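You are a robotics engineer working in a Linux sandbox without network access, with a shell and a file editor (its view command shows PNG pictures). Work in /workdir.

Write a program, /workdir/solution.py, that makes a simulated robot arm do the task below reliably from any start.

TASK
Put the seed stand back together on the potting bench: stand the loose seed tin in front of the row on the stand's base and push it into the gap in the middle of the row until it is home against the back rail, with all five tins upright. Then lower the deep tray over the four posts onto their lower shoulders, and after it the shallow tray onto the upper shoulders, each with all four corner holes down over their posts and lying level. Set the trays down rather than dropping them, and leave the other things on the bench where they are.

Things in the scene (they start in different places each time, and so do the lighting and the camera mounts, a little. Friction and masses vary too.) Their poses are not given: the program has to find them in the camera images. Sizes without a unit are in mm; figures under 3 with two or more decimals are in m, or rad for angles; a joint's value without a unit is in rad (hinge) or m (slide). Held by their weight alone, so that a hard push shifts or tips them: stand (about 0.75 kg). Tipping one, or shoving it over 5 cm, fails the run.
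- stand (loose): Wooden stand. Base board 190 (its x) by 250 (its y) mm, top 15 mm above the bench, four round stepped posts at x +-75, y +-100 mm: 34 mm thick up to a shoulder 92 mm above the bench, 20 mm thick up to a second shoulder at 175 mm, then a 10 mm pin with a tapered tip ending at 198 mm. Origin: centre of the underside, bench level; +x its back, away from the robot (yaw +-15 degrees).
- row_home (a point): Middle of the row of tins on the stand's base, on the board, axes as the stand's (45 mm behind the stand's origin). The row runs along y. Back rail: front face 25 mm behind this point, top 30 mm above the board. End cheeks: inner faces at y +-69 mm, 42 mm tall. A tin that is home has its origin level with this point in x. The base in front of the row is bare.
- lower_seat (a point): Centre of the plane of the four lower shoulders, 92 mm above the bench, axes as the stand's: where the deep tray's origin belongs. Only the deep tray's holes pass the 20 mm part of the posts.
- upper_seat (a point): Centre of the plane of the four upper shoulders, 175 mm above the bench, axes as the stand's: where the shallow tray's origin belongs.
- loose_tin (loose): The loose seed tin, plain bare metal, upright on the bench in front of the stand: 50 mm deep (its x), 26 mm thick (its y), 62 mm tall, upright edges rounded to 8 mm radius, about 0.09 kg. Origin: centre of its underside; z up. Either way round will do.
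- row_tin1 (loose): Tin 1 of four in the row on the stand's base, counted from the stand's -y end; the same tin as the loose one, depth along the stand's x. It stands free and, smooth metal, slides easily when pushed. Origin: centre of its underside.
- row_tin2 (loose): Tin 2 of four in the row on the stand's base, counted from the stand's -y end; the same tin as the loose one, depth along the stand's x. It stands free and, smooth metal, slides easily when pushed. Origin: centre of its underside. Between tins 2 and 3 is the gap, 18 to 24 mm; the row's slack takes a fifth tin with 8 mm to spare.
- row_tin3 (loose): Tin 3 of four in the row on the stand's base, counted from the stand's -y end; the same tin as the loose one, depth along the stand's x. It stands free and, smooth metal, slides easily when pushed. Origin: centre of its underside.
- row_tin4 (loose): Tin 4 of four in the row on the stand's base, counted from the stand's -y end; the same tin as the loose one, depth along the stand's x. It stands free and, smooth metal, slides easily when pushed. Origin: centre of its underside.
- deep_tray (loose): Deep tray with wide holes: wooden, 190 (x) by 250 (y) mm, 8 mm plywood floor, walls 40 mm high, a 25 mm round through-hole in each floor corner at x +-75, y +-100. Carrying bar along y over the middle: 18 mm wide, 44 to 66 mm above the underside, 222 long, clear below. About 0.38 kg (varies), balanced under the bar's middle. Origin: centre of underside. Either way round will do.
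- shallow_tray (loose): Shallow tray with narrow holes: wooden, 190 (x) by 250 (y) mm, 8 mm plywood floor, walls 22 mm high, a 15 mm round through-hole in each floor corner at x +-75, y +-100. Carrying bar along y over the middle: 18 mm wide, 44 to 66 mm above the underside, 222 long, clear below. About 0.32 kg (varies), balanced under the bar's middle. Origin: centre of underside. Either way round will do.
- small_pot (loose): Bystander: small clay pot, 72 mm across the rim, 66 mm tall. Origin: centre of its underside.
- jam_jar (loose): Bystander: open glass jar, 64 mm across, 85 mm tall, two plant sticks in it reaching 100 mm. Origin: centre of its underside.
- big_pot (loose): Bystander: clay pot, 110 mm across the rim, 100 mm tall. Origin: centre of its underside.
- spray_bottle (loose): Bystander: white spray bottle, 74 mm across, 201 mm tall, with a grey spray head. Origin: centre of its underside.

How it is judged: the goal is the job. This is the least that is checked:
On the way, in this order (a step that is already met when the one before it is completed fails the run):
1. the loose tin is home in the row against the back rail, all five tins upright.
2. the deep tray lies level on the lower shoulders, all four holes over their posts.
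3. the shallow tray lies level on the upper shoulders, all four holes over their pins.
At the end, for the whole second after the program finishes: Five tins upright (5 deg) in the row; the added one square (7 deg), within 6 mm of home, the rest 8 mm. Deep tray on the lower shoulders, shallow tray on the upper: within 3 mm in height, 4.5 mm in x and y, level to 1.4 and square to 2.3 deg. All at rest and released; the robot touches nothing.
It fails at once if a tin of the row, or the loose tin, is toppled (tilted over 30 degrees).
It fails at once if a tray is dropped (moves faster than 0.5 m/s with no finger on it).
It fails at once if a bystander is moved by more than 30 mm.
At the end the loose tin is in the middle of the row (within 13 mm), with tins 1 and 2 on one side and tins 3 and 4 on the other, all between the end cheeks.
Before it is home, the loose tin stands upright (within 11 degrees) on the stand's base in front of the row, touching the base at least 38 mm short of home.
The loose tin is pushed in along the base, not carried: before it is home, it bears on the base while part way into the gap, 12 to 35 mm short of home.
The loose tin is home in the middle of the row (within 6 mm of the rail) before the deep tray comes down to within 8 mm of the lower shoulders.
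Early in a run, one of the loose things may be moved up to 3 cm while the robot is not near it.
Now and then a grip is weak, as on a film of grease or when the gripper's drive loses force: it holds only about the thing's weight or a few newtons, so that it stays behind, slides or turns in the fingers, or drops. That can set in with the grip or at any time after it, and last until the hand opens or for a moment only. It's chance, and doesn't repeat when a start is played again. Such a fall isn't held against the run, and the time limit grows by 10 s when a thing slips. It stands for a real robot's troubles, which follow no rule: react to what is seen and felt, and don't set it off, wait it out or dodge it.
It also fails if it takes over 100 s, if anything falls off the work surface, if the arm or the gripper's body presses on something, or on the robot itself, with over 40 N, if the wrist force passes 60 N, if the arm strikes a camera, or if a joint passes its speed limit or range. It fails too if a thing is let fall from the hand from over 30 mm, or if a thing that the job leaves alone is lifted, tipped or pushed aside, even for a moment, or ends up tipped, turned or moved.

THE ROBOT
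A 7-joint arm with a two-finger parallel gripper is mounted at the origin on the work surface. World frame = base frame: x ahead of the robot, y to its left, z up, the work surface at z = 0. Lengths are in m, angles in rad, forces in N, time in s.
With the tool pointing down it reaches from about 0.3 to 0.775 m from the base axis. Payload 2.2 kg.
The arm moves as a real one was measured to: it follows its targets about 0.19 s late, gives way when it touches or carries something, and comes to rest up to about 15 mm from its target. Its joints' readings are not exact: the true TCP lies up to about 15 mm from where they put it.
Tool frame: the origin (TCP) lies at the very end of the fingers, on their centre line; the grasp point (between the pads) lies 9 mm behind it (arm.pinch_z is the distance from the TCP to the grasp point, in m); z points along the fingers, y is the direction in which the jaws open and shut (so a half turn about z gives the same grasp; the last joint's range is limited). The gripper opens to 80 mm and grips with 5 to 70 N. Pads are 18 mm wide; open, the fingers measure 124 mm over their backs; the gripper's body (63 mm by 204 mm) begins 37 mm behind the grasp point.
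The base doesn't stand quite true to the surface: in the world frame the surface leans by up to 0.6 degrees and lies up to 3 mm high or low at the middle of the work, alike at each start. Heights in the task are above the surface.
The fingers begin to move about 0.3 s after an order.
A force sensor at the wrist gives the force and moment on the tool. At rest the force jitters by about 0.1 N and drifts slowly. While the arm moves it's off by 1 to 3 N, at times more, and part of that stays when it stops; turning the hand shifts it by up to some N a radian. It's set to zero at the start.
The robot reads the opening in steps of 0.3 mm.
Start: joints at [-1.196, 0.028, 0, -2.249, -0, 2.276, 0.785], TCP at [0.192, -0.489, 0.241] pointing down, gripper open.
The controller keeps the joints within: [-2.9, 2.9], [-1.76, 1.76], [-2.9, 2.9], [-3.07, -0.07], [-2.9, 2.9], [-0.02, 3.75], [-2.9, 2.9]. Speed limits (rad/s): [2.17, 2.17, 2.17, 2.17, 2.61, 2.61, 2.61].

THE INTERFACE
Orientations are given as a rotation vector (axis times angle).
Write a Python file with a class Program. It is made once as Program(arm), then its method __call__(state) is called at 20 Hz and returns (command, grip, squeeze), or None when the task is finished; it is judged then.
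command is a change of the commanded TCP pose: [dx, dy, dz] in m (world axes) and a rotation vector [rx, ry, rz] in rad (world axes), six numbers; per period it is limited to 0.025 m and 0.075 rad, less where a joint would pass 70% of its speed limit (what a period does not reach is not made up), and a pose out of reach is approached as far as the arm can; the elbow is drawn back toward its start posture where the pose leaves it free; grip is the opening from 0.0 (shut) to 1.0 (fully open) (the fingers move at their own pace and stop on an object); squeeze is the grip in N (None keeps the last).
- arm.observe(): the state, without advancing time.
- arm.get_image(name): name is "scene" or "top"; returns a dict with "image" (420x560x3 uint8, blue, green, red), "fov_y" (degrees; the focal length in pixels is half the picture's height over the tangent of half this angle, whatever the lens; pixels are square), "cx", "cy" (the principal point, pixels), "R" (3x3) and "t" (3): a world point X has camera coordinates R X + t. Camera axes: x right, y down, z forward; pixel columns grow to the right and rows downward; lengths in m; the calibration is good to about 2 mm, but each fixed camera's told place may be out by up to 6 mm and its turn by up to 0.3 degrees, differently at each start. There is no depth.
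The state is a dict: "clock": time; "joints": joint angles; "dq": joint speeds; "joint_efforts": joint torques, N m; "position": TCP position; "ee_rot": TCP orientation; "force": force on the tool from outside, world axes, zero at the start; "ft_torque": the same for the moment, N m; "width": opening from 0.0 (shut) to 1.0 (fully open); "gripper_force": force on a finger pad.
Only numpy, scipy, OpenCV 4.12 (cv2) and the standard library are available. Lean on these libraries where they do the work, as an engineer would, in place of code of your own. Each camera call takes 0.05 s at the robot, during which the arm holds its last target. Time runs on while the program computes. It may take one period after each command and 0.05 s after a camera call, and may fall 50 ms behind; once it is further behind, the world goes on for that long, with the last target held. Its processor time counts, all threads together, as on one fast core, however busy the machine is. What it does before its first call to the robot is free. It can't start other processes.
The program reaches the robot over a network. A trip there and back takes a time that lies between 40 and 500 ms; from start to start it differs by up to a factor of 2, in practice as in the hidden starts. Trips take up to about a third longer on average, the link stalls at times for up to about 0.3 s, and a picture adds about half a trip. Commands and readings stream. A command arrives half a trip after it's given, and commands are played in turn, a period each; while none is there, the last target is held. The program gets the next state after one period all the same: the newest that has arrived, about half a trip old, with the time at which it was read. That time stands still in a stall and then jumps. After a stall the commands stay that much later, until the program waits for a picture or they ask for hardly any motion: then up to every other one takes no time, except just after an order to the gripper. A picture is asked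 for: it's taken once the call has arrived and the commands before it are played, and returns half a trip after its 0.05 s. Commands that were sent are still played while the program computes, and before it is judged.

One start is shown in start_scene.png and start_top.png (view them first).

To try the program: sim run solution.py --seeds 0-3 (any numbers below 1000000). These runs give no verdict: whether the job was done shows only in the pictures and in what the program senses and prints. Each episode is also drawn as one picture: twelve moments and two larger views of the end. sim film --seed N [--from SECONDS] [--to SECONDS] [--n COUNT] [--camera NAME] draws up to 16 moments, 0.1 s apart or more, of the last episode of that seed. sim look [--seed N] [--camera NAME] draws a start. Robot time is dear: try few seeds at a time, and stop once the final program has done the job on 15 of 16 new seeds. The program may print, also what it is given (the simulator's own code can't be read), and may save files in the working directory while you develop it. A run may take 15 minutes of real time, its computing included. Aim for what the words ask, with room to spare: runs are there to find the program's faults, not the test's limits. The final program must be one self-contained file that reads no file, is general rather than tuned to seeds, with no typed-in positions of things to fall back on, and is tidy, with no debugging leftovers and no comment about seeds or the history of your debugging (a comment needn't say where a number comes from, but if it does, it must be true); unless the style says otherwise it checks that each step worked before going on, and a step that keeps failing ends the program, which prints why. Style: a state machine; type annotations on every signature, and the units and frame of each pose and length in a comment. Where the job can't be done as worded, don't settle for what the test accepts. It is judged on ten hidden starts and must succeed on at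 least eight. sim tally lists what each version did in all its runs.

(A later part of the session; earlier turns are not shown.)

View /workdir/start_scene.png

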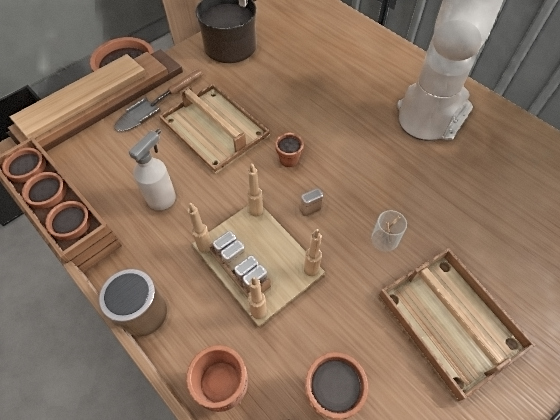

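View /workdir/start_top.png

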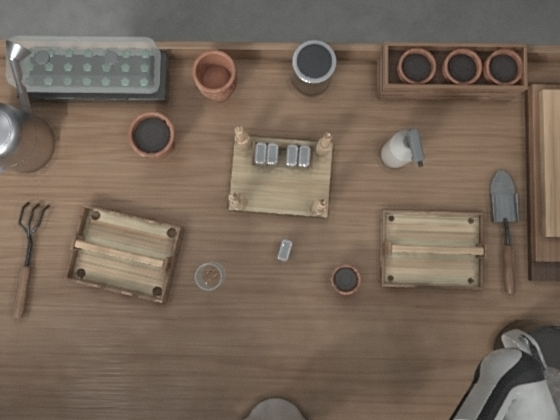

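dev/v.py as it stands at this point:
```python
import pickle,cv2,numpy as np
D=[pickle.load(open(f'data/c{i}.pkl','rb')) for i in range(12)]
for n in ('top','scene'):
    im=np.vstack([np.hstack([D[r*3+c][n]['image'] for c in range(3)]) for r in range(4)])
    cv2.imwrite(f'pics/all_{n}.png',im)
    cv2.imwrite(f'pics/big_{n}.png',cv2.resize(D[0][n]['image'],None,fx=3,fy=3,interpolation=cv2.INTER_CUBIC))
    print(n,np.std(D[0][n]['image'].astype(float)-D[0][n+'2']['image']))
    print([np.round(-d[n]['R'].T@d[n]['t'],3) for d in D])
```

```bash
cd /workdir; cat > solution.py <<'E'
"""Put the seed stand together: tin into the row, then the deep and the shallow tray.

Units are m, rad, s and N throughout; picture coordinates are in pixels.  Frames:
  arm    the world frame as the arm's readings give it.
  bench  the frame the cameras measure in: nearly the world frame, with z = 0 on the bench.
         The small shift between the two is measured by looking at the hand.
  stand, tray, tin, tool: as in the task description.

The hand always has its jaws along the x axis of what it handles, so that its long body
passes between the stand's posts and the tin can be carried low.
"""
from __future__ import annotations

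from collections import Counter, deque
from dataclasses import dataclass
from enum import Enum, auto
from functools import partial
from typing import Any, Callable, Generator, Iterator, Sequence

import cv2
import numpy as np
from scipy.optimize import least_squares
from scipy.spatial.transform import Rotation

Array = np.ndarray
Steps = Generator[None, None, Any]  # yields once per control period


# ---------------------------------------------------------------- geometry

@dataclass(frozen=True)
class Pose:
    """Position p (m) and rotation matrix R of one frame in another."""

    p: Array
    R: Array

    def __matmul__(self, other: Pose) -> Pose:
        return Pose(self.p + self.R @ other.p, self.R @ other.R)

    def inv(self) -> Pose:
        return Pose(-self.R.T @ self.p, self.R.T)

    def apply(self, points: Array) -> Array:
        return points @ self.R.T + self.p

    def shifted(self, shift: Array) -> Pose:
        """Moved by shift (m, parent axes)."""
        return Pose(self.p + shift, self.R)

    def nudged(self, twist: Array) -> Pose:
        """Moved by twist[:3] (m) and turned in place by twist[3:] (rad), parent axes."""
        return Pose(self.p + twist[:3], cv2.Rodrigues(twist[3:])[0] @ self.R)

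    def twist_to(self, other: Pose) -> Array:
        """The twist that nudges this pose onto the other."""
        return np.r_[other.p - self.p, Rotation.from_matrix(other.R @ self.R.T).as_rotvec()]

    def at_height(self, z: float) -> Pose:
        return Pose(np.r_[self.p[:2], z], self.R)

    @property
    def yaw(self) -> float:
        return float(np.arctan2(self.R[1, 0], self.R[0, 0]))

    @property
    def tilt(self) -> float:
        return float(np.arccos(min(1.0, abs(self.R[2, 2]))))


def place(x: float = 0.0, y: float = 0.0, z: float = 0.0,
          yaw: float = 0.0, pitch: float = 0.0) -> Pose:
    """A pose from coordinates (m) and angles about z, then y (rad)."""
    return Pose(np.array([x, y, z]), Rotation.from_euler("ZY", [yaw, pitch]).as_matrix())


def facing_ahead(pose: Pose) -> Pose:
    """Of a two-way symmetric thing's two poses, the one with its x axis pointing ahead."""
    return pose if pose.R[0, 0] >= 0 else pose @ place(yaw=np.pi)


UP = np.array([0.0, 0.0, 1.0])

# Stand frame, m.
BOARD_HALF = (0.095, 0.125)  # also the trays' half size
BOARD_TOP = 0.015
POSTS = np.array([[x, y, 0.0] for x in (-0.075, 0.075) for y in (-0.1, 0.1)])  # also the holes
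UPPER_SHOULDER = 0.175
PIN_TOP = 0.198
HOME_X = 0.045
ROW_Y = (-0.054, -0.023, 0.023, 0.054)  # where the search for each tin of the row starts
STAGE_X = -0.036  # where the tin is stood: leaves room for a finger between it and the row
PORCH_X = -0.212  # with the TCP here the whole hand is in front of the posts

# Tin frame, m.
TIN_HALF = (0.025, 0.013)
TIN_CORNER = 0.008
TIN_TOP = 0.062
TIN_GRIP_Z = 0.043

# Tray frame, m.
FLOOR_TOP = 0.008
WALL = 0.0057  # wall thickness as it shows in the pictures
BAR_WIDTH = 0.018
TRAY_GRIP_Z = 0.043

# Tool frame, m.
WINDOW = np.array([0.0, 0.058, -0.148])  # dark window on the wrist housing, measured in pictures
HAND_HALF = np.array([0.034, 0.105])  # outline of the gripper's body
FULL_OPENING = 0.080

# The tool pointing down, jaws along x, in the frame of the thing it handles.
JAWS_ALONG_X = Pose(np.zeros(3), Rotation.from_euler("xz", [np.pi, np.pi / 2]).as_matrix())
PUSH_PITCH = -0.35  # rad: the hand leans back so that the fingertips lead
PUSH_LEAD = 0.012  # m by which the shut, leaning fingertips reach ahead of the TCP
PUSH_Z = 0.038  # m, TCP above the bench: well below the tin's middle

# Bench frame, m.
LOOKOUT_X = 0.31  # with the TCP here the arm hides nothing of the job from either camera
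LOOKOUT_Z = 0.15
TIN_CARRY_Z = 0.028  # tin's underside: just over the board
TRAY_CARRY_Z = 0.232  # tray's underside: over the pins and the tallest bystander


@dataclass(frozen=True)
class Tray:
    name: str
    wall_top: float  # m, tray frame
    hole_radius: float  # m
    seat_z: float  # m, stand frame


DEEP = Tray("deep tray", 0.040, 0.0125, 0.092)
SHALLOW = Tray("shallow tray", 0.022, 0.0075, UPPER_SHOULDER)


# ---------------------------------------------------------------- edge models
# A model maps the camera's position (m, the thing's frame) to the edge samples it can see.
# A sample is a row: point (3), tangent (3), direction in which the channel falls (3), channel.

PALE, METAL, LIGHT = range(3)  # picture channels: pale wood, bare metal, brightness
Model = Callable[[Array], Array]


def line(middle: Array, tangent: Array, half: float, falling: Array, channel: int,
         spacing: float = 0.005) -> Array:
    count = int(2 * half / spacing)
    along = ((np.arange(count) + 0.5) / count * 2 - 1) * half
    return np.c_[middle + np.outer(along, tangent),
                 np.tile(np.r_[tangent, falling, channel], (count, 1))]


def arc(centre: Array, radius: float, angles: Array, outward: float, channel: int) -> Array:
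    """Samples on a level circle; the channel falls outward (1) or inward (-1)."""
    radial = np.c_[np.cos(angles), np.sin(angles), np.zeros_like(angles)]
    return np.c_[centre + radius * radial, np.cross(UP, radial), outward * radial,
                 np.full(len(angles), channel)]


def sides(half: tuple[float, float]) -> Iterator[tuple[Array, Array, float, float]]:
    """Normal, tangent, distance from the centre and half length of a rectangle's sides."""
    for axis in (0, 1):
        for sign in (1, -1):
            yield sign * np.eye(3)[axis], np.eye(3)[1 - axis], half[axis], half[1 - axis]


def box(x: float, y: float, half_x: float, half_y: float, bottom: float, top: float) -> Array:
    return np.array([[x - half_x, y - half_y, bottom], [x + half_x, y + half_y, top]])


def unhidden(samples: Array, eye: Array, boxes: Sequence[Array]) -> Array:
    """The samples whose line of sight to the eye passes none of the boxes."""
    points = samples[:, None, None, :3]
    hits = (np.array(boxes) - points) / (eye - points + 1e-9)
    enter, leave = hits.min(axis=2).max(axis=2), hits.max(axis=2).min(axis=2)
    return samples[(np.maximum(enter, 0.002) >= leave).all(axis=1)]


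def stand_model(trays: Sequence[Tray], eye: Array) -> Array:
    """Outline of the base board, with the given trays on their seats."""
    samples = []
    for normal, tangent, distance, half in sides(BOARD_HALF):
        side_shows = (eye @ normal - distance) / eye[2] > 0.1
        samples.append(line(normal * distance + BOARD_TOP * UP, tangent, half - 0.004, normal,
                            LIGHT if side_shows else PALE))
    boxes = [box(HOME_X + 0.004, 0, 0.03, 0.076, 0, 0.08)]
    for x, y, _ in POSTS:
        boxes += [box(x, y, 0.019, 0.019, 0, 0.096), box(x, y, 0.013, 0.013, 0, 0.2)]
    boxes += [box(0, 0, 0.1, 0.13, tray.seat_z, tray.seat_z + 0.045) for tray in trays]
    return unhidden(np.vstack(samples), eye, boxes)


def tray_model(tray: Tray, eye: Array) -> Array:
    """Holes, the walls' rims and the line where floor and wall meet."""
    top = tray.wall_top
    angles = np.linspace(0, 2 * np.pi, 16, endpoint=False)
    holes = [arc(hole + FLOOR_TOP * UP, tray.hole_radius - 0.0007, angles, -1, LIGHT)
             for hole in POSTS]
    walls = [box(s * 0.092, 0, 0.004, 0.125, 0, top + 0.002) for s in (1, -1)]
    walls += [box(0, s * 0.122, 0.095, 0.004, 0, top + 0.002) for s in (1, -1)]
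    samples = [unhidden(np.vstack(holes), eye, walls)]
    for normal, tangent, distance, half in sides(BOARD_HALF):
        slope = (eye @ normal - distance) / eye[2]  # positive: the wall's outside shows
        inner, outer, half = normal * (distance - WALL), normal * (distance - 0.0007), half - 0.012
        if slope < -0.08:
            samples.append(line(inner + FLOOR_TOP * UP, tangent, half, normal, PALE))
        if slope * top < -0.004:
            samples.append(line(inner + top * UP, tangent, half, -normal, LIGHT))
        if slope * top > 0.004:
            samples.append(line(outer + top * UP, tangent, half, normal, LIGHT))
    bar = [box(0, 0, 0.013, 0.125, 0.04, 0.07)]
    bar += [box(0, s * 0.118, 0.022, 0.01, 0, 0.07) for s in (1, -1)]
    return unhidden(np.vstack(samples), eye, bar)


def lid_model(eye: Array) -> Array:
    """Outline of a tin's lid, which shows whole from above."""
    samples = [line(normal * distance + TIN_TOP * UP, tangent, half - TIN_CORNER, normal, METAL,
                    0.003) for normal, tangent, distance, half in sides(TIN_HALF)]
    for quarter, signs in enumerate(((1, 1), (-1, 1), (-1, -1), (1, -1))):
        centre = np.r_[np.multiply(signs, np.subtract(TIN_HALF, TIN_CORNER)), TIN_TOP]
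        samples.append(arc(centre, TIN_CORNER, (quarter + np.array([1, 3, 5]) / 6) * np.pi / 2,
                           1, METAL))
    return np.vstack(samples)


# ---------------------------------------------------------------- vision

GREY = 0.6  # greyness above which a pixel is not wood
CELL = 0.004  # m, cell size of the plan below, which covers the arm's reach (bench frame)
PLAN_X, PLAN_Y = np.meshgrid(np.arange(0.2, 0.8, CELL), np.arange(-0.58, 0.58, CELL),
                             indexing="ij")
LYING_FLAT = np.array([1.0, 1.0, 0.0, 0.0, 0.0, 1.0])  # spreads of a twist (m, rad); 0: fixed
ANY_WAY = np.array([0.01, 0.01, 0.005, 0.03, 0.03, 0.05])


def sample(image: Array, pixels: Array) -> Array:
    return cv2.remap(image, pixels.astype(np.float32), None, cv2.INTER_LINEAR,
                     borderMode=cv2.BORDER_CONSTANT, borderValue=(np.nan,) * 4)


class View:
    """A picture, its camera's pose (bench frame) and colour channels relative to the bench's."""

    def __init__(self, shot: dict[str, Any], pose: Pose | None) -> None:
        self.image = shot["image"]
        self.pose = pose or Pose(np.array(shot["t"]), np.array(shot["R"])).inv()
        self.focal = len(self.image) / 2 / np.tan(np.radians(shot["fov_y"]) / 2)
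        self.centre = np.array([shot["cx"], shot["cy"]])
        blue, green, red = cv2.split(cv2.GaussianBlur(self.image.astype(np.float32), (0, 0), 0.6))
        green_share, blue_share = green / (red + 1), blue / (red + 1)
        middle = np.s_[120:360:3, 120:440:3]
        wood = blue_share[middle] < np.median(blue_share[middle]) + 0.1
        bench_green, bench_blue, level = (np.median(plane[middle][wood])
                                          for plane in (green_share, blue_share, red))
        self.paleness = (green_share - bench_green) / 0.12
        self.greyness = (blue_share - bench_blue) / (1 - bench_blue)
        self.channels = cv2.merge([(green - bench_green * red) / (0.12 * level),
                                   (blue - bench_blue * red) / (0.35 * level),
                                   (red + green) / level])

    def project(self, points: Array, camera: Pose | None = None) -> Array:
        """Pixels of points (m, bench frame)."""
        camera = camera or self.pose
        local = (points - camera.p) @ camera.R
        return local[..., :2] / local[..., 2:] * self.focal + self.centre

    def plan(self, image: Array, z: float) -> Array:
        """The image laid out on the plan at height z (m, bench frame)."""
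        points = np.dstack([PLAN_X, PLAN_Y, np.full_like(PLAN_X, z)])
        return np.nan_to_num(sample(image, self.project(points)))


class Edges:
    """The picture's strongest edge within reach (pixels) of each sample of a posed model."""

    def __init__(self, view: View, model: Model, pose: Pose, reach: float) -> None:
        samples = model(pose.inv().apply(view.pose.p))
        self.view, self.points = view, samples[:, :3]
        pixels, ahead, falling = (view.project(pose.apply(self.points + 1e-3 * step))
                                  for step in (0, samples[:, 3:6], samples[:, 6:9]))
        normals = (ahead - pixels)[:, ::-1] * [1, -1]
        normals *= np.sign(np.sum(normals * (falling - pixels), axis=1, keepdims=True))
        self.normals = normals / (np.linalg.norm(normals, axis=1, keepdims=True) + 1e-12)

        steps = np.arange(-reach - 1, reach + 1.25, 0.5)
        across = pixels[:, None] + steps[:, None] * self.normals[:, None]
        rows, channel = np.arange(len(samples)), samples[:, 9].astype(int)
        profile = sample(view.channels, across)[rows, :, channel]
        behind_arm = (channel != METAL)[:, None] & (sample(view.greyness, across) > GREY)
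        profile[behind_arm] = np.nan
        fall = profile[:, :-2] - profile[:, 2:]
        self.visible = np.isfinite(fall).all(axis=1)
        self.steps, self.fall = steps[1:-1], np.nan_to_num(fall)

        peak = self.fall[:, 1:-1].argmax(axis=1) + 1
        before, top, after = (self.fall[rows, peak + k] for k in (-1, 0, 1))
        found = self.visible & (top > 0.1) & (top >= np.maximum(before, after))
        between = 0.25 * (before - after) / np.minimum(before - 2 * top + after, -1e-6)
        self.pixels = pixels + (self.steps[peak] + between * found)[:, None] * self.normals
        self.weights = np.clip(top / 0.4, 0, 1) * found

    def misfit(self, pose: Pose, camera: Pose | None = None) -> Array:
        """Pixels from each edge found to its sample, with the thing at pose (bench frame)."""
        pixels = self.view.project(pose.apply(self.points), camera)
        return np.sum((pixels - self.pixels) * self.normals, axis=1)

    def residuals(self, pose: Pose, scale: float, camera: Pose | None = None) -> Array:
        """Weighted misfit, with outliers beyond scale (pixels) toned down."""
        misfit = self.misfit(pose, camera)
        return self.weights * np.sign(misfit) * scale * np.sqrt(np.log1p((misfit / scale) ** 2))


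@dataclass(frozen=True)
class Sighting:
    pose: Pose  # bench frame
    quality: float  # share of the visible samples that lie on an edge


def best(sightings: Iterator[Sighting]) -> Sighting:
    return max(sightings, key=lambda sighting: sighting.quality)


def solve(residuals: Callable[[Array], Array], start: Array) -> Array:
    return least_squares(residuals, start, method="lm", x_scale=0.01, xtol=1e-3, ftol=1e-3,
                         max_nfev=20 * len(start)).x


def sweep(views: Sequence[View], model: Model, guess: Pose, span: float, turn: float) -> Pose:
    """The best pose on a grid of level shifts (+-span, m) and turns (+-turn, rad)."""
    shifts = np.arange(-span, span + 1e-6, 0.002)
    twists = np.zeros((6, len(shifts) ** 2 * 9))
    twists[[0, 1, 5]] = np.reshape(np.meshgrid(shifts, shifts, np.linspace(-turn, turn, 9)), (3, -1))
    score = np.zeros(twists.shape[1])
    for view in views:
        edges = Edges(view, model, guess, 14)
        slopes = np.array([edges.misfit(guess.nudged(1e-3 * axis)) - edges.misfit(guess)
                           for axis in np.eye(6)]).T / 1e-3
        index = np.rint((slopes @ twists - edges.steps[0]) * 2).astype(int)
        score += np.take_along_axis(np.tanh(edges.fall / 0.5),
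                                    index.clip(0, len(edges.steps) - 1), axis=1).sum(axis=0)
    return guess.nudged(twists[:, score.argmax()].copy())


def fit(views: Sequence[View], model: Model, guess: Pose, spread: Array = LYING_FLAT,
        reaches: Sequence[float] = (2.5, 1.5)) -> Sighting:
    """Refine a pose (bench frame) on the edges, within ever smaller reaches (pixels)."""
    basis = np.eye(6)[spread > 0]
    x = np.zeros(len(basis))
    for reach in reaches:
        found = [Edges(view, model, guess.nudged(x @ basis), reach) for view in views]

        def residuals(x: Array) -> Array:
            pose = guess.nudged(x @ basis)
            return np.concatenate([edges.residuals(pose, reach / 3) for edges in found]
                                  + [x / spread[spread > 0]])

        x = solve(residuals, x)
    pose = guess.nudged(x @ basis)
    on_edge = sum(np.sum((abs(edges.misfit(pose)) < 0.7) & (edges.weights > 0)) for edges in found)
    return Sighting(pose, on_edge / max(30, sum(edges.visible.sum() for edges in found)))


def locate(views: Sequence[View], model: Model, guess: Pose, span: float = 0.016,
           turn: float = 0.07, spread: Array = LYING_FLAT) -> Sighting:
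    return fit(views, model, sweep(views, model, guess, span, turn), spread)


def patch_kernel(x: float, half: tuple[float, float], yaw: float) -> Array:
    """Plan filter: mean over a rectangle at x (m), turned by yaw, less the mean around it."""
    ring = 0.014
    size = int(np.hypot(abs(x) + half[0] + ring, half[1] + ring) / CELL) + 1
    u, v = np.mgrid[-size:size + 1, -size:size + 1] * CELL
    outside = np.maximum(abs(u * np.cos(yaw) + v * np.sin(yaw) - x) - half[0],
                         abs(v * np.cos(yaw) - u * np.sin(yaw)) - half[1])
    inner = np.clip(0.5 - outside / CELL, 0, 1)
    around = np.clip(0.5 - (outside - ring) / CELL, 0, 1) - inner
    return (inner / inner.sum() - around / around.sum()).astype(np.float32)


def find_patches(patches: Sequence[tuple[Array, float, tuple[float, float]]], max_yaw: float,
                 count: int, apart: float) -> list[Pose]:
    """Rough poses (bench frame) at which the patches (plan, x, half size) stand out most."""
    yaws = np.arange(-max_yaw, max_yaw, 0.09)
    scores = np.array([sum(cv2.filter2D(plan, -1, patch_kernel(x, half, yaw))
                           for plan, x, half in patches) for yaw in yaws])
    peaks, poses = scores.max(axis=0), []
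    for _ in range(count):
        i, j = np.unravel_index(peaks.argmax(), peaks.shape)
        x, y = PLAN_X[i, j], PLAN_Y[i, j]
        poses.append(place(x, y, yaw=yaws[scores[:, i, j].argmax()]))
        peaks[np.hypot(PLAN_X - x, PLAN_Y - y) < apart] = -np.inf
    return poses


def find_stand(views: Sequence[View]) -> Sighting:
    """The bare stand: a pale board with a row of lids on it."""
    top = views[0]
    board = (top.plan(top.paleness.clip(0, 0.7), BOARD_TOP), 0.0, (0.09, 0.12))
    row = (top.plan(top.greyness.clip(0, 1), BOARD_TOP + TIN_TOP), HOME_X, (0.025, 0.062))
    return best(locate(views, partial(stand_model, ()), guess)
                for guess in find_patches([board, row], 0.45, 2, 0.1))


def find_tray(views: Sequence[View], tray: Tray, stand: Pose) -> Sighting:
    """A tray lying on the bench, away from the stand (bench frame)."""
    top = views[0]
    floor = top.plan(top.paleness.clip(0, 0.7) * (top.greyness < GREY), FLOOR_TOP)
    guesses = find_patches([(floor, 0.0, (0.09, 0.12))], np.pi / 2, 4, 0.18)
    return best(locate(views, partial(tray_model, tray), guess) for guess in guesses
                if np.linalg.norm(guess.p - stand.p) > 0.12)


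def find_row(views: Sequence[View], stand: Pose, spread: float) -> list[Sighting]:
    """The four tins of the row, looked for spread (m) further apart than with the gap open."""
    return [locate(views, lid_model, stand @ place(HOME_X, y + np.sign(y) * spread, BOARD_TOP),
                   0.008, 0.06) for y in ROW_Y]


def find_tin(views: Sequence[View], stand: Pose) -> Sighting:
    """The loose tin, upright: in or before the gap, elsewhere on the board, or on the bench."""
    top = views[0]
    metal = top.plan(top.greyness.clip(0, 1) * top.channels[..., LIGHT].clip(0, 1.5), TIN_TOP)
    guesses = [stand @ place(x, 0, BOARD_TOP) for x in np.arange(HOME_X, STAGE_X - 0.01, -0.016)]
    for guess in find_patches([(metal, 0.0, TIN_HALF)], np.pi / 2, 5, 0.03):
        x, y, _ = stand.inv().apply(guess.p)
        if x < 0 and abs(y) < 0.25:
            on_board = x > -BOARD_HALF[0] and abs(y) < BOARD_HALF[1]
            guesses.append(guess.at_height(BOARD_TOP if on_board else 0.0))
    return best(locate(views, lid_model, guess, 0.008, 0.1) for guess in guesses)


def adjust_cameras(views: Sequence[View], models: Sequence[Model],
                   poses: Sequence[Pose]) -> list[Pose]:
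    """Camera poses (bench frame) with which both see the things at one place on z = 0."""
    found = [[Edges(view, model, locate([view], model, pose, 0.024, 0.02).pose, 1.5)
              for model, pose in zip(models, poses)] for view in views]
    spread = np.tile([0.004] * 3 + [0.005] * 3, 2)  # of the told camera poses, m and rad
    basis = np.eye(6)[LYING_FLAT > 0]

    def cameras(x: Array) -> list[Pose]:
        return [view.pose.nudged(twist) for view, twist in zip(views, x[:12].reshape(2, 6))]

    def residuals(scale: float, x: Array) -> Array:
        moved = [pose.nudged(twist) for pose, twist in zip(poses, x[12:].reshape(-1, 3) @ basis)]
        return np.concatenate([edges.residuals(pose, scale, camera)
                               for camera, seen in zip(cameras(x), found)
                               for edges, pose in zip(seen, moved)] + [x[:12] / spread])

    x = np.zeros(12 + 3 * len(poses))
    for scale in (20.0, 0.5):
        x = solve(partial(residuals, scale), x)
    return cameras(x)


def find_window(view: View, expected: Array) -> Array | None:
    """Pixel of the dark window on the white wrist, near the point expected (m, bench frame)."""
    reach = 0.025
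    pixel = view.project(expected)
    scale = view.focal / np.linalg.norm(expected - view.pose.p)  # pixels per m
    half = int((reach + 0.015) * scale)
    (u0, v0), (u1, v1) = (np.maximum(pixel.astype(int) + k, 0) for k in (-half, half))
    patch = view.image[v0:v1, u0:u1].min(axis=2).astype(np.float32)
    if patch.size == 0:
        return None
    disc = cv2.getStructuringElement(cv2.MORPH_ELLIPSE, (int(0.016 * scale) | 1,) * 2)
    dark = 1 - patch / (cv2.morphologyEx(patch, cv2.MORPH_CLOSE, disc) + 1)
    count, labels = cv2.connectedComponents((dark > 0.3).astype(np.uint8))
    spots = []
    for label in range(1, count):
        spot = (labels == label).astype(np.uint8)
        grown = cv2.dilate(spot, np.ones((3, 3)))
        ring = cv2.dilate(spot, np.ones((5, 5))) > grown
        if not 130e-6 < spot.sum() / scale ** 2 < 290e-6:
            continue
        dull, bright = np.percentile(patch[ring], [10, 90])
        if dull > 0.55 * bright and np.percentile(view.greyness[v0:v1, u0:u1][ring], 10) > GREY:
            moments = cv2.moments((dark - 0.1).clip(0) * grown)
            spots.append(np.array([moments["m10"], moments["m01"]]) / moments["m00"] + [u0, v0])
    spots = [spot for spot in spots if np.linalg.norm(spot - pixel) < reach * scale]
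    return min(spots, key=lambda spot: np.linalg.norm(spot - pixel), default=None)


# ---------------------------------------------------------------- motion

PERIOD = 0.05  # s
LAG = 7  # periods from a command to the reading that shows it
TRIM_GAIN = 2.0  # 1/s
MAX_TRIM = np.array([0.025] * 3 + [0.06] * 3)  # m, rad
LEVER = 0.125  # m, tray's middle to a hole: turns an angle into a length
BUMP = 18.0  # N


class Setback(Exception):
    """A step did not work; the message says why."""


class Hand:
    """Moves the TCP to poses in the bench frame and feels what it touches.

    The arm is soft and has friction, so a slow integrator (trim) is added to the reference.
    """

    def __init__(self, state: dict[str, Any]) -> None:
        self.offset = np.zeros(3)  # m, bench frame less arm frame
        self.forces: deque[Array] = deque(maxlen=3)
        self.clock = -np.inf
        self.read(state)
        self.reference = self.commanded = self.reading  # arm frame
        self.history = deque([self.reference] * LAG, maxlen=LAG)
        self.trim = np.zeros(6)  # twist, arm frame
        self.opening, self.squeeze = FULL_OPENING, 30.0  # m, N
        self.held_width: float | None = None  # m, while something is carried

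    def read(self, state: dict[str, Any]) -> None:
        self.fresh = state["clock"] > self.clock  # false while the link stalls
        self.clock = state["clock"]
        self.reading = Pose(np.array(state["position"]),
                            Rotation.from_rotvec(state["ee_rot"]).as_matrix())
        self.width = state["width"] * FULL_OPENING
        self.pad_force = state["gripper_force"]
        self.joint_speed = np.abs(state["dq"]).max()
        if self.fresh:
            self.forces.append(np.array(state["force"]))

    def command(self) -> tuple[Array, float, float]:
        self.history.append(self.reference)
        step = self.commanded.twist_to(self.reference.nudged(self.trim))
        step /= max(1.0, np.linalg.norm(step[:3]) / 0.024, np.linalg.norm(step[3:]) / 0.072)
        self.commanded = self.commanded.nudged(step)
        return step, self.opening / FULL_OPENING, self.squeeze

    @property
    def pose(self) -> Pose:
        """Where the tool is, bench frame."""
        return self.reading.shifted(self.offset)

    @property
    def target(self) -> Pose:
        """Where the tool is sent, bench frame."""
        return self.reference.shifted(self.offset)

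    @target.setter
    def target(self, pose: Pose) -> None:
        self.reference = pose.shifted(-self.offset)

    @property
    def force(self) -> Array:
        """Smoothed force on the tool, N, world axes."""
        return np.mean(self.forces, axis=0)

    def tick(self) -> Steps:
        """Let one period pass, watching for a collision and for the loss of what is held."""
        yield
        if self.held_width is not None and abs(self.width - self.held_width) > 0.007:
            raise Setback("it slipped out of the fingers")
        if np.linalg.norm(self.force) > BUMP and np.linalg.norm(self.forces[0]) < np.linalg.norm(
                self.forces[-1]):
            raise Setback("the hand ran into something")

    def wait(self, seconds: float) -> Steps:
        for _ in range(round(seconds / PERIOD)):
            yield from self.tick()

    def correct(self, free: Array | None = None) -> float:
        """One step of the trim, except along the free direction; returns the error (m)."""
        error = self.reading.twist_to(self.history[0])
        if free is not None:
            error[:3] -= free * (error[:3] @ free)
        if self.fresh:
            self.trim = np.clip(self.trim + TRIM_GAIN * PERIOD * error, -MAX_TRIM, MAX_TRIM)
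        return float(np.hypot(np.linalg.norm(error[:3]), LEVER * np.linalg.norm(error[3:])))

    def rest(self) -> Steps:
        """Wait until the arm has caught up."""
        yield from self.wait(0.3)
        for _ in range(30):
            if self.fresh and self.joint_speed < 0.025:
                return
            yield from self.tick()

    def settle(self, tolerance: float, patience: float, free: Array | None = None) -> Steps:
        """Trim until within tolerance (m) of the target, for at most patience (s)."""
        for _ in range(round(patience / PERIOD)):
            caught_up = np.allclose(self.history[0].p, self.reference.p)
            if self.correct(free) < tolerance and caught_up:
                return
            yield from self.tick()

    def move(self, *goals: Pose, speed: float = 0.4) -> Steps:
        """Go through the goals (bench frame) at up to speed (m/s), rounding the corners."""
        start = last = self.target
        legs, begin = [], 0.0
        for goal in goals:
            twist, last = last.twist_to(goal), goal
            distance, angle = np.linalg.norm(twist[:3]), np.linalg.norm(twist[3:])
            duration = max(1.5 * distance / speed, angle / 0.9, np.sqrt(5 * distance), 0.2)
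            legs.append((begin, duration, twist))
            begin += duration - 0.2
        for time in np.arange(PERIOD, begin + 0.2 + PERIOD, PERIOD):
            pose = start
            for begin, duration, twist in legs:
                share = np.clip((time - begin) / duration, 0, 1)
                pose = pose.nudged(twist * share ** 2 * (3 - 2 * share))
            self.target = pose
            yield from self.tick()

    def slide(self, goal: Pose, direction: Array, speed: float, limit: float,
              zero: Array | None = None, steer: bool = True) -> Steps:
        """Go along the line through goal (bench frame), in direction, at speed (m/s).

        Stops and returns True when opposed by limit (N) more than the force zero.
        """
        zero = self.force if zero is None else zero
        left, pace = (goal.p - self.target.p) @ direction, 0.0
        while left > 0:
            if self.fresh:
                pace = min(speed, pace + 0.4 * PERIOD, max(np.sqrt(0.5 * left), min(speed, 0.04)))
                left = max(0.0, left - pace * PERIOD)
            self.target = goal.shifted(-left * direction)
            if steer:
                self.correct(direction)
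            yield from self.tick()
            if (zero - self.force) @ direction > limit:
                return True
        return False

    def close(self, expected: float, squeeze: float) -> Steps:
        """Grip something of the expected width (m) with squeeze (N)."""
        self.opening, self.squeeze = 0.0, squeeze
        for _ in range(30):
            yield from self.tick()
            if self.pad_force > 0.7 * squeeze and abs(self.width - expected) < 0.004:
                self.held_width = self.width
                return
        raise Setback(f"no firm grip ({self.width * 1000:.0f} mm, {self.pad_force:.0f} N)")

    def open(self, opening: float) -> Steps:
        """Open to at least opening (m)."""
        self.held_width, self.opening = None, opening
        for _ in range(40):
            yield
            if self.width > opening - 0.004:
                return


# ---------------------------------------------------------------- the job

class State(Enum):
    CALIBRATE = auto()
    INSPECT = auto()
    PICK_TIN = auto()
    STAND_TIN = auto()
    PUSH_TIN = auto()
    PICK_TRAY = auto()
    SEAT_TRAY = auto()
    RECOVER = auto()
    DONE = auto()


MAX_TRIES = 4
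SEEN = 0.45  # least quality of a sighting that is believed


class Program:
    """State machine: each state is a generator that returns the next state.

    Every step ends in INSPECT, which sees what has been achieved and chooses the next step.
    """

    def __init__(self, arm: Any) -> None:
        self.arm = arm
        self.hand = Hand(arm.observe())
        self.cameras: list[Pose | None] = [None, None]  # top, scene; bench frame
        self.stand: Pose | None = None  # bench frame
        self.thing = place()  # tin or tray to be handled next, bench frame
        self.in_hand = place()  # that thing in the tool frame, once gripped
        self.gap_y = 0.0  # m, stand frame
        self.tin_home = False
        self.seated: list[Tray] = []
        self.tries: Counter[tuple[State, int]] = Counter()
        self.steps = self.run()

    def __call__(self, state: dict[str, Any]) -> tuple[Array, float, float] | None:
        self.hand.read(state)
        try:
            next(self.steps)
        except StopIteration:
            return None
        return self.hand.command()

    def run(self) -> Steps:
        handlers = {
            State.CALIBRATE: self.calibrate, State.INSPECT: self.inspect,
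            State.PICK_TIN: self.pick_tin, State.STAND_TIN: self.stand_tin,
            State.PUSH_TIN: self.push_tin, State.PICK_TRAY: self.pick_tray,
            State.SEAT_TRAY: self.seat_tray, State.RECOVER: self.recover,
        }
        state, trouble = State.CALIBRATE, "its result did not pass inspection"
        while state is not State.DONE:
            step = (state, len(self.seated))
            self.tries[step] += 1
            if self.tries[step] > MAX_TRIES:
                print(f"Giving up: {state.name} keeps failing; last trouble: {trouble}.")
                return
            try:
                state = yield from handlers[state]()
                if step[0] in (State.INSPECT, State.RECOVER):
                    self.tries[step] -= 1
            except Setback as setback:
                trouble = str(setback)
                print(f"{self.hand.clock:.1f} s, {state.name}: {trouble}.")
                state = state if state is State.CALIBRATE else State.RECOVER
        print(f"Done after {self.hand.clock:.1f} s: tin home, both trays seated.")

    @property
    def tray(self) -> Tray:
        """The tray whose turn it is."""
        return SHALLOW if self.seated else DEEP

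    # -- looking

    def look(self) -> Steps:
        """Let the arm come to rest; returns the top and the scene view."""
        yield from self.hand.rest()
        shots = [self.arm.get_image(name) for name in ("top", "scene")]
        self.hand.read(self.arm.observe())
        self.hand.history.extend([self.hand.reference] * LAG)
        return [View(shot, camera) for shot, camera in zip(shots, self.cameras)]

    def sight_hand(self, views: Sequence[View], spread: float = 0.003) -> int:
        """Update the arm's offset, known to spread (m); returns how many views saw the wrist."""
        expected = self.hand.pose.apply(WINDOW)
        found = [(view, pixel) for view in views
                 if (pixel := find_window(view, expected)) is not None]

        def residuals(shift: Array) -> Array:
            return np.concatenate([(view.project(expected + shift) - pixel) / 0.4
                                   for view, pixel in found] + [shift / spread])

        shift = solve(residuals, np.zeros(3))
        if np.linalg.norm(residuals(shift)) > 6:
            return 0
        self.hand.offset = self.hand.offset + shift
        return len(found)

    def sight_stand(self, views: Sequence[View]) -> None:
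        sighting = locate(views, partial(stand_model, self.seated), self.stand)
        if sighting.quality < 0.75 and not self.seated:
            sighting = best(iter((sighting, find_stand(views))))
        if sighting.quality < SEEN:
            raise Setback("the stand cannot be made out")
        self.stand = sighting.pose

    def lookout(self, z: float) -> Pose:
        """Tool pose (bench frame) on the stand's axis, out of the cameras' way, at height z."""
        x = (LOOKOUT_X - self.stand.p[0]) / np.cos(self.stand.yaw)
        return self.stand @ place(x, 0, z) @ JAWS_ALONG_X

    def withdraw(self, z: float) -> Steps:
        """Rise to z (m, bench frame) and back off to the lookout."""
        yield from self.hand.move(self.hand.target.at_height(z), self.lookout(max(z, LOOKOUT_Z)))

    # -- states

    def calibrate(self) -> Steps:
        """Make the cameras agree with each other, the bench and the arm."""
        yield from self.hand.move(place(LOOKOUT_X, 0, LOOKOUT_Z) @ JAWS_ALONG_X)
        self.cameras = [None, None]
        views = yield from self.look()
        stand = find_stand(views[:1])
        things = [stand] + [find_tray(views[:1], tray, stand.pose) for tray in (DEEP, SHALLOW)]
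        models = [partial(stand_model, ()), partial(tray_model, DEEP), partial(tray_model, SHALLOW)]
        self.cameras = adjust_cameras(views, models, [thing.pose for thing in things])
        for view, camera in zip(views, self.cameras):
            view.pose = camera
        things = [locate(views, model, thing.pose) for model, thing in zip(models, things)]
        if things[0].quality < 0.8 or min(thing.quality for thing in things) < SEEN:
            raise Setback("the cameras do not agree on the stand and the trays")
        self.stand = things[0].pose
        if self.sight_hand(views, spread=0.012) == 0:
            raise Setback("the wrist cannot be made out")
        return self.next_for_tin(views)

    def inspect(self) -> Steps:
        views = yield from self.look()
        self.sight_stand(views)
        if not self.tin_home:
            self.sight_hand(views)
            return self.next_for_tin(views)
        return self.next_for_tray(views)

    def next_for_tin(self, views: Sequence[View]) -> State:
        tin = find_tin(views, self.stand)
        if tin.quality < SEEN:
            raise Setback("the loose tin is not seen upright")
        self.thing = facing_ahead(tin.pose)
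        local = self.stand.inv() @ self.thing
        x, y, z = local.p
        row = find_row(views, self.stand, 0.004 if x > 0 else 0.0)
        if min(tin.quality for tin in row) < 0.3:
            raise Setback("a tin of the row is not seen upright")
        self.gap_y = float(np.mean([self.stand.inv().apply(tin.pose.p)[1] for tin in row[1:3]]))
        if x > HOME_X - 0.003 and abs(y) < 0.01 and abs(local.yaw) < 0.09:
            self.tin_home = True
            return self.next_for_tray(views)
        nose_y = y + TIN_HALF[0] * np.sin(local.yaw)
        lined_up = z > 0 and abs(nose_y - self.gap_y) < 0.0035 and abs(local.yaw) < 0.1
        no_room_to_grip = x > STAGE_X + 0.012
        return State.PUSH_TIN if lined_up or no_room_to_grip else State.PICK_TIN

    def next_for_tray(self, views: Sequence[View]) -> State:
        tray, seat = self.tray, self.stand.at_height(self.tray.seat_z)
        model = partial(tray_model, tray)
        sighting = locate(views, model, seat, 0.006, 0.03, ANY_WAY)
        miss = seat.twist_to(sighting.pose)
        if (sighting.quality > SEEN and np.abs(miss[:3]).max() < 0.0045
                and np.abs(miss[3:]).max() < 0.03):
            self.seated.append(tray)
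            return State.DONE if tray is SHALLOW else self.next_for_tray(views)
        sighting = find_tray(views, tray, self.stand)
        if sighting.quality < SEEN:
            raise Setback(f"the {tray.name} is not to be found")
        self.thing = facing_ahead(sighting.pose)
        return State.PICK_TRAY

    def post_clearance(self, tool: Pose) -> float:
        """Level distance (m) from the gripper's body at this pose (bench frame) to the posts."""
        posts = tool.inv().apply(self.stand.apply(POSTS))[:, :2]
        return float(np.linalg.norm((abs(posts) - HAND_HALF).clip(0), axis=1).min() - 0.01)

    def take(self, grasp: Pose, width: float, squeeze: float) -> Steps:
        """Come down on the grasp (bench frame) and grip the thing, width (m) across."""
        hand = self.hand
        if (yield from hand.slide(grasp, grasp.R[:, 2], 0.07, 4.0)):
            raise Setback("the fingers met something on the way down")
        yield from hand.settle(0.002, 1.5)
        yield from hand.close(width, squeeze)
        self.in_hand = hand.pose.inv() @ self.thing

    def pick_tin(self) -> Steps:
        """Grip the tin from above, askew on its round edges if a post is in the hand's way."""
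        grasps = [self.thing @ place(z=TIN_GRIP_Z, yaw=skew) @ JAWS_ALONG_X
                  for skew in (0.0, 0.14, -0.14, 0.28, -0.28, 0.42, -0.42)]
        grasp = max(grasps, key=lambda grasp: min(self.post_clearance(grasp), 0.01))
        over = grasp.shifted(0.05 * UP)
        short = self.stand.inv().apply(over.p)[0] - PORCH_X
        self.hand.opening = FULL_OPENING
        yield from self.hand.move(over.shifted(-self.stand.R[:, 0] * max(short, 0.04)), over)
        self.sight_hand((yield from self.look()))
        yield from self.take(grasp, 2 * TIN_HALF[0], 30.0)
        return State.STAND_TIN

    def stand_tin(self) -> Steps:
        """Carry the tin low between the front posts and stand it before the gap."""
        hand = self.hand
        ahead = self.stand.R[:, 0]
        lifted = self.thing.at_height(TIN_CARRY_Z)
        x, y, z = self.stand.inv().apply(self.thing.p)
        path = [lifted]
        if z < BOARD_TOP / 2:
            path += [lifted.shifted(ahead * min(0.0, PORCH_X - x)),
                     self.stand @ place(min(x, PORCH_X), np.clip(y, -0.015, 0.015), TIN_CARRY_Z)]
        yield from hand.move(*(pose @ self.in_hand.inv() for pose in path), speed=0.12)
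        self.sight_stand((yield from self.look()))
        yield from hand.settle(0.004, 1.0)

        over = self.stand @ place(STAGE_X, self.gap_y, TIN_CARRY_Z) @ self.in_hand.inv()
        if (yield from hand.slide(over, self.stand.R[:, 0], 0.12, 5.0)):
            raise Setback("the tin caught on something")
        yield from hand.settle(0.0015, 1.5)
        if not (yield from hand.slide(over.shifted(-0.035 * UP), -UP, 0.02, 2.0)):
            raise Setback("the tin did not touch the board")
        hand.target = over.at_height(hand.pose.p[2] - 0.003)
        yield from hand.open(0.064)
        yield from self.withdraw(BOARD_TOP + TIN_TOP + 0.025)
        return State.INSPECT

    def push_tin(self) -> Steps:
        """Push the tin low down with the shut fingertips until the back rail stops it."""
        hand, ahead = self.hand, self.stand.R[:, 0]
        x, y, _ = self.stand.inv().apply(self.thing.apply(np.array([-TIN_HALF[0], 0, 0])))

        def pusher(face_x: float) -> Pose:
            """Tool pose (bench frame) that touches a face at face_x (m, stand frame)."""
            return self.stand @ place(face_x - PUSH_LEAD, (y + self.gap_y) / 2, PUSH_Z,
                                      pitch=PUSH_PITCH) @ JAWS_ALONG_X

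        hand.opening, hand.squeeze = 0.0, 20.0
        yield from hand.move(pusher(x - 0.03).shifted(0.03 * UP), pusher(x - 0.016))
        self.sight_hand((yield from self.look()))
        hand.target = pusher(x - 0.016)
        yield from hand.settle(0.002, 1.0, ahead)
        zero, home = hand.force, HOME_X - TIN_HALF[0]
        if not (yield from hand.slide(pusher(home), ahead, 0.028, 4.5, zero)):
            yield from hand.slide(pusher(home + 0.025), ahead, 0.012, 3.5, zero)
        yield from hand.move(hand.pose.shifted(-0.03 * ahead + 0.01 * UP), self.lookout(LOOKOUT_Z))
        return State.INSPECT

    def pick_tray(self) -> Steps:
        hand = self.hand
        grip = place(z=TRAY_GRIP_Z) @ JAWS_ALONG_X
        hand.opening = 0.064
        over = self.thing @ place(z=0.07) @ grip
        yield from hand.move(over.at_height(max(over.p[2], 0.135)))
        views = yield from self.look()
        self.sight_hand(views)
        sighting = locate(views, partial(tray_model, self.tray), self.thing)
        if sighting.quality < 0.35:
            raise Setback(f"the {self.tray.name} is no longer where it was seen")
        self.thing = sighting.pose
        yield from self.take(self.thing @ grip, BAR_WIDTH, 65.0)
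        return State.SEAT_TRAY

    def sight_held_tray(self) -> Steps:
        views = yield from self.look()
        sighting = locate(views, partial(tray_model, self.tray), self.hand.pose @ self.in_hand,
                          0.012, 0.04, ANY_WAY)
        if sighting.quality < 0.35:
            raise Setback(f"the {self.tray.name} is not seen in the hand")
        self.in_hand = self.hand.pose.inv() @ sighting.pose

    def holding_at(self, z: float) -> Pose:
        """Tool pose (bench frame) that holds the tray over the posts with its underside at z."""
        return self.stand.at_height(z) @ self.in_hand.inv()

    def tray_height(self) -> float:
        return float((self.hand.pose @ self.in_hand).p[2])

    def seat_tray(self) -> Steps:
        """Carry the tray over the posts, line it up by sight and lower it by feel."""
        hand = self.hand
        raised = hand.target.shifted((TRAY_CARRY_Z + 0.008 - self.thing.p[2]) * UP)
        yield from hand.move(raised, self.holding_at(TRAY_CARRY_Z + 0.008), speed=0.35)
        for _ in range(3):
            yield from self.sight_held_tray()
            if (yield from self.lower_tray()):
                break
            yield from hand.move(self.holding_at(TRAY_CARRY_Z))
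        else:
            raise Setback(f"the {self.tray.name} does not go over the posts")
        hand.target = hand.target.at_height(hand.pose.p[2] - 0.008)
        yield from hand.open(0.05)
        yield from self.withdraw(self.tray.seat_z + 0.095)
        return State.INSPECT

    def lower_tray(self) -> Steps:
        """Returns whether the tray has come to bear on its own shoulders."""
        hand, seat_z = self.hand, self.tray.seat_z
        zero = hand.force
        yield from hand.slide(self.holding_at(PIN_TOP + 0.008), -UP, 0.025, 5.0, zero)
        yield from hand.settle(0.0012, 2.0, UP)
        zero = hand.force
        blocked = yield from hand.slide(self.holding_at(UPPER_SHOULDER - 0.002), -UP, 0.025, 5.0, zero)
        for _ in range(3):
            blocked = blocked or (yield from hand.slide(
                self.holding_at(seat_z + 0.005), -UP, 0.06, 5.0, zero, steer=False))
            blocked = blocked or (yield from hand.slide(
                self.holding_at(seat_z - 0.035), -UP, 0.025, 5.0, zero, steer=False))
            if self.tray_height() < seat_z + 0.006:
                return blocked
            if not (yield from self.wriggle()):
                break
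            blocked = False
        return False

    def wriggle(self) -> Steps:
        """Circle the tray lightly on what it rests on; returns whether it sank."""
        hand = self.hand
        height = self.tray_height()
        centre = self.holding_at(height - 0.008)
        for time in np.arange(0, 4.0, PERIOD):
            size, angle = min(1.0, 0.3 + time / 3), 2 * np.pi * time / 1.1
            twist = size * np.array([0.009 * np.cos(angle), 0.007 * np.sin(angle), 0,
                                     0, 0, 0.03 * np.sin(0.6 * angle)])
            hand.target = centre.nudged(twist)
            yield from hand.tick()
            if self.tray_height() < height - 0.004:
                return True
        return False

    def recover(self) -> Steps:
        """Let go safely and get out of the way, so that INSPECT can take stock."""
        hand = self.hand
        hand.target = hand.pose
        yield from hand.open(0.064)
        hand.trim = np.zeros(6)
        yield from self.withdraw(max(hand.pose.p[2] + 0.03, LOOKOUT_Z))
        return State.INSPECT
E
cat > dev/wrap.py <<'E'

# ---- development wrapper (logging only)
import pickle as _pk, os as _os, time as _tm
np.set_printoptions(precision=1,suppress=True,linewidth=200)
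def _f6(p): return np.r_[p.p*1e3,Rotation.from_matrix(p.R).as_euler('xyz',degrees=True)]
_Base=Program; _L={'log':[],'shots':[],'ev':[]}
def _say(*a): print('%5.1f'%_L['prog'].hand.clock,*a)
class _Arm:
    def __init__(s,a): s.a=a
    def observe(s): return s.a.observe()
    def get_image(s,n):
        d=s.a.get_image(n); p=_L['prog']; _L['shots'].append(dict(d,name=n,clock=p.hand.clock,state=_L.get('state'),hand=(p.hand.pose.p,p.hand.pose.R),stand=p.stand and (p.stand.p,p.stand.R),cams=[c and (c.p,c.R) for c in p.cameras],in_hand=(p.in_hand.p,p.in_hand.R),seated=len(p.seated))); return d
_slide=Hand.slide
def _s(h,goal,direction,speed,limit,zero=None,steer=True):
    z=h.force if zero is None else zero
    r=yield from _slide(h,goal,direction,speed,limit,zero,steer)
    if r: _say('   contact v',speed,'short',round(float((goal.p-h.pose.p)@direction*1e3),1),'dF',h.force-z,'at(stand)',(_L['prog'].stand.inv()@h.pose).p*1e3)
    return r
Hand.slide=_s
_settle=Hand.settle
def _s2(h,tol,pat,free=None):
    t=h.clock; yield from _settle(h,tol,pat,free); e=h.pose.twist_to(h.target)
    if _V: _say('   settle %.1fs'%(h.clock-t),e[:3]*1e3,np.degrees(e[3:]),'trim',h.trim[:3]*1e3)
Hand.settle=_s2
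_V=_os.path.exists('/workdir/dev/verbose')
class Program(_Base):
    def __init__(s,arm):
        _L['prog']=s; super().__init__(_Arm(arm))
        for n in 'calibrate inspect pick_tin stand_tin push_tin pick_tray seat_tray recover wriggle'.split():
            def w(n=n,f=getattr(s,n)):
                _L['state']=n
                if _V or n in('recover','wriggle'): _say(n.upper())
                r=yield from f()
                if n=='wriggle': _say('  ->',r)
                if n in('calibrate','inspect'): _say(n,'stand',_f6(s.stand)[[0,1,5]],'thing',_f6(s.stand.inv()@s.thing),'gap %.1f'%(s.gap_y*1e3),'->',r.name)
                if n=='pick_tin': _say('  tin in hand',_f6((s.in_hand.inv()@JAWS_ALONG_X.inv())),'clear %.0f'%(1e3*s.post_clearance(s.hand.pose)))
                return r
            setattr(s,n,w)
    def sight_hand(s,v,spread=.003):
        n=super().sight_hand(v,spread)
        if _V or n==0: _say('   hand',n,s.hand.offset*1e3)
        return n
    def sight_held_tray(s,*a):
        o=s.in_hand; yield from super().sight_held_tray(*a); _say('   held change',_f6(o.inv()@s.in_hand))
    def next_for_tray(s,views):
        seat=s.stand.at_height(s.tray.seat_z); g=locate(views,partial(tray_model,s.tray),seat,.006,.03,ANY_WAY)
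        if g.quality>.3: _say('   on seat?',s.tray.name,_f6(seat.inv()@g.pose),round(g.quality,2))
        return super().next_for_tray(views)
    def next_for_tin(s,views):
        try: return super().next_for_tin(views)
        finally:
            if s.tin_home:
                t=find_tin(views,s.stand); _say('   tin home',_f6(s.stand.inv()@t.pose)[[0,1,5]],round(t.quality,2),*[_f6(s.stand.inv()@r.pose)[[0,1,5]] for r in find_row(views,s.stand,.004)])
    def __call__(s,st):
        try: r=super().__call__(st)
        except Exception:
            import traceback; print(traceback.format_exc()); r=None
        h=s.hand; _L['log'].append((st['clock'],_L.get('state'),h.pose.p,h.target.p,np.array(st['force']),np.array(st['ft_torque']),h.width,h.pad_force,h.trim.copy(),h.pose.twist_to(h.target)))
        if r is None or (st['clock']>97 and not _L.get('saved')):
            _L['saved']=1; i=0
            while _os.path.exists(f'/workdir/data/r{i}.pkl'): i+=1
            _pk.dump({k:_L[k] for k in('log','shots')},open(f'/workdir/data/r{i}.pkl','wb')); print('saved',i)
        return r
E
cat > dev/go.sh <<'E'
#!/bin/bash
cd /workdir; cat solution.py dev/wrap.py > dev/logged.py; sim run dev/logged.py --seeds $1
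E
chmod +x dev/go.sh; touch dev/verbose
cat > dev/t7.py <<'E'
import pickle,sys,time; sys.path.insert(0,'.')
from solution import *
np.set_printoptions(precision=2,suppress=True,linewidth=190)
def fmt(p): return np.r_[p.p[:2]*1e3,np.degrees(p.yaw)]
for i in range(12):
    d=pickle.load(open(f'data/c{i}.pkl','rb')); t=time.process_time()
    views=[View(d[n],None) for n in('top','scene')]
    stand = find_stand(views[:1])
    things = [stand] + [find_tray(views[:1], tray, stand.pose) for tray in (DEEP, SHALLOW)]
    models = [partial(stand_model, ()), partial(tray_model, DEEP), partial(tray_model, SHALLOW)]
    C=adjust_cameras(views, models, [t.pose for t in things])
    for v,c in zip(views,C): v.pose=c
    things = [locate(views, model, thing.pose) for model, thing in zip(models, things)]
    S=things[0].pose; tin=find_tin(views,S); row=find_row(views,S,0)
    print(i,round(time.process_time()-t,2),*[fmt(x.pose) for x in things],np.array([x.quality for x in things+[tin]+row]),fmt(S.inv()@tin.pose))
E
python3 dev/t7.py
```

```text
0 2.64 [644.7  -23.63 -14.09] [ 473.43 -354.35   19.21] [469.38 351.93  -4.66] [1.   0.85 0.84 1.   0.99 1.   1.   0.94] [-206.22  -83.93   22.12]
1 2.46 [637.99  42.05  12.84] [ 429.91 -334.62   -8.95] [495.93 372.24 -15.56] [1.   0.66 0.73 0.97 0.94 0.82 0.96 0.84] [-215.35  -24.18   15.27]
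2 2.64 [627.23 -16.32 -11.66] [ 425.54 -377.11    7.8 ] [441.22 382.35  15.4 ] [0.97 0.81 0.87 1.   1.   1.   0.99 0.89] [-200.03  -21.65   26.85]
3 2.56 [622.59 -25.19   2.38] [489.93 362.81  11.01] [ 422.21 -351.61  -16.33] [0.99 0.85 0.76 1.   0.99 0.96 0.96 0.93] [-195.18   98.13  -13.01]
4 2.64 [655.65   1.62 -12.02] [ 445.57 -371.97   18.36] [457.87 360.16   5.63] [0.99 0.73 0.84 1.   1.   1.   0.99 0.94] [-230.5    13.3    -9.19]
5 2.78 [652.84  26.    -6.12] [475.21 376.07  15.86] [ 490.86 -385.61  -19.98] [0.99 0.83 0.74 1.   0.99 1.   0.93 0.94] [-211.    -82.91  -19.04]
6 2.7 [642.56 -15.67  -3.54] [480.74 360.2   14.86] [ 432.97 -364.82   -7.2 ] [0.98 0.85 0.83 1.   0.99 0.94 0.96 0.82] [-204.7   -51.67    4.52]
7 2.71 [642.52  36.48  -7.87] [420.36 360.56  16.74] [ 468.24 -358.24  -10.15] [0.99 0.73 0.84 1.   1.   1.   1.   0.9 ] [-203.63 -112.42  -18.05]
8 2.79 [634.06  40.92   8.22] [ 469.75 -365.18   -4.33] [423.17 341.41 -11.15] [0.97 0.77 0.85 1.   1.   1.   1.   1.  ] [-206.11  -63.95  -20.77]
9 2.85 [654.38 -17.97   7.87] [ 493.51 -378.58    2.28] [490.36 381.7    4.21] [0.96 0.75 0.91 0.88 0.88 0.96 0.93 0.84] [-215.39   89.19   19.15]
10 2.81 [658.42 -25.67 -10.15] [462.39 352.1    4.09] [ 446.06 -349.46  -10.15] [0.98 0.73 0.85 0.99 1.   1.   0.97 0.91] [-239.86   34.29   36.61]
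11 2.14 [620.8   -2.53 -13.32] [443.34 360.74  12.25] [ 486.13 -380.97   -8.77] [1.   0.83 0.85 1.   1.   0.99 1.   0.91] [-170.54  -83.28   12.62]
```

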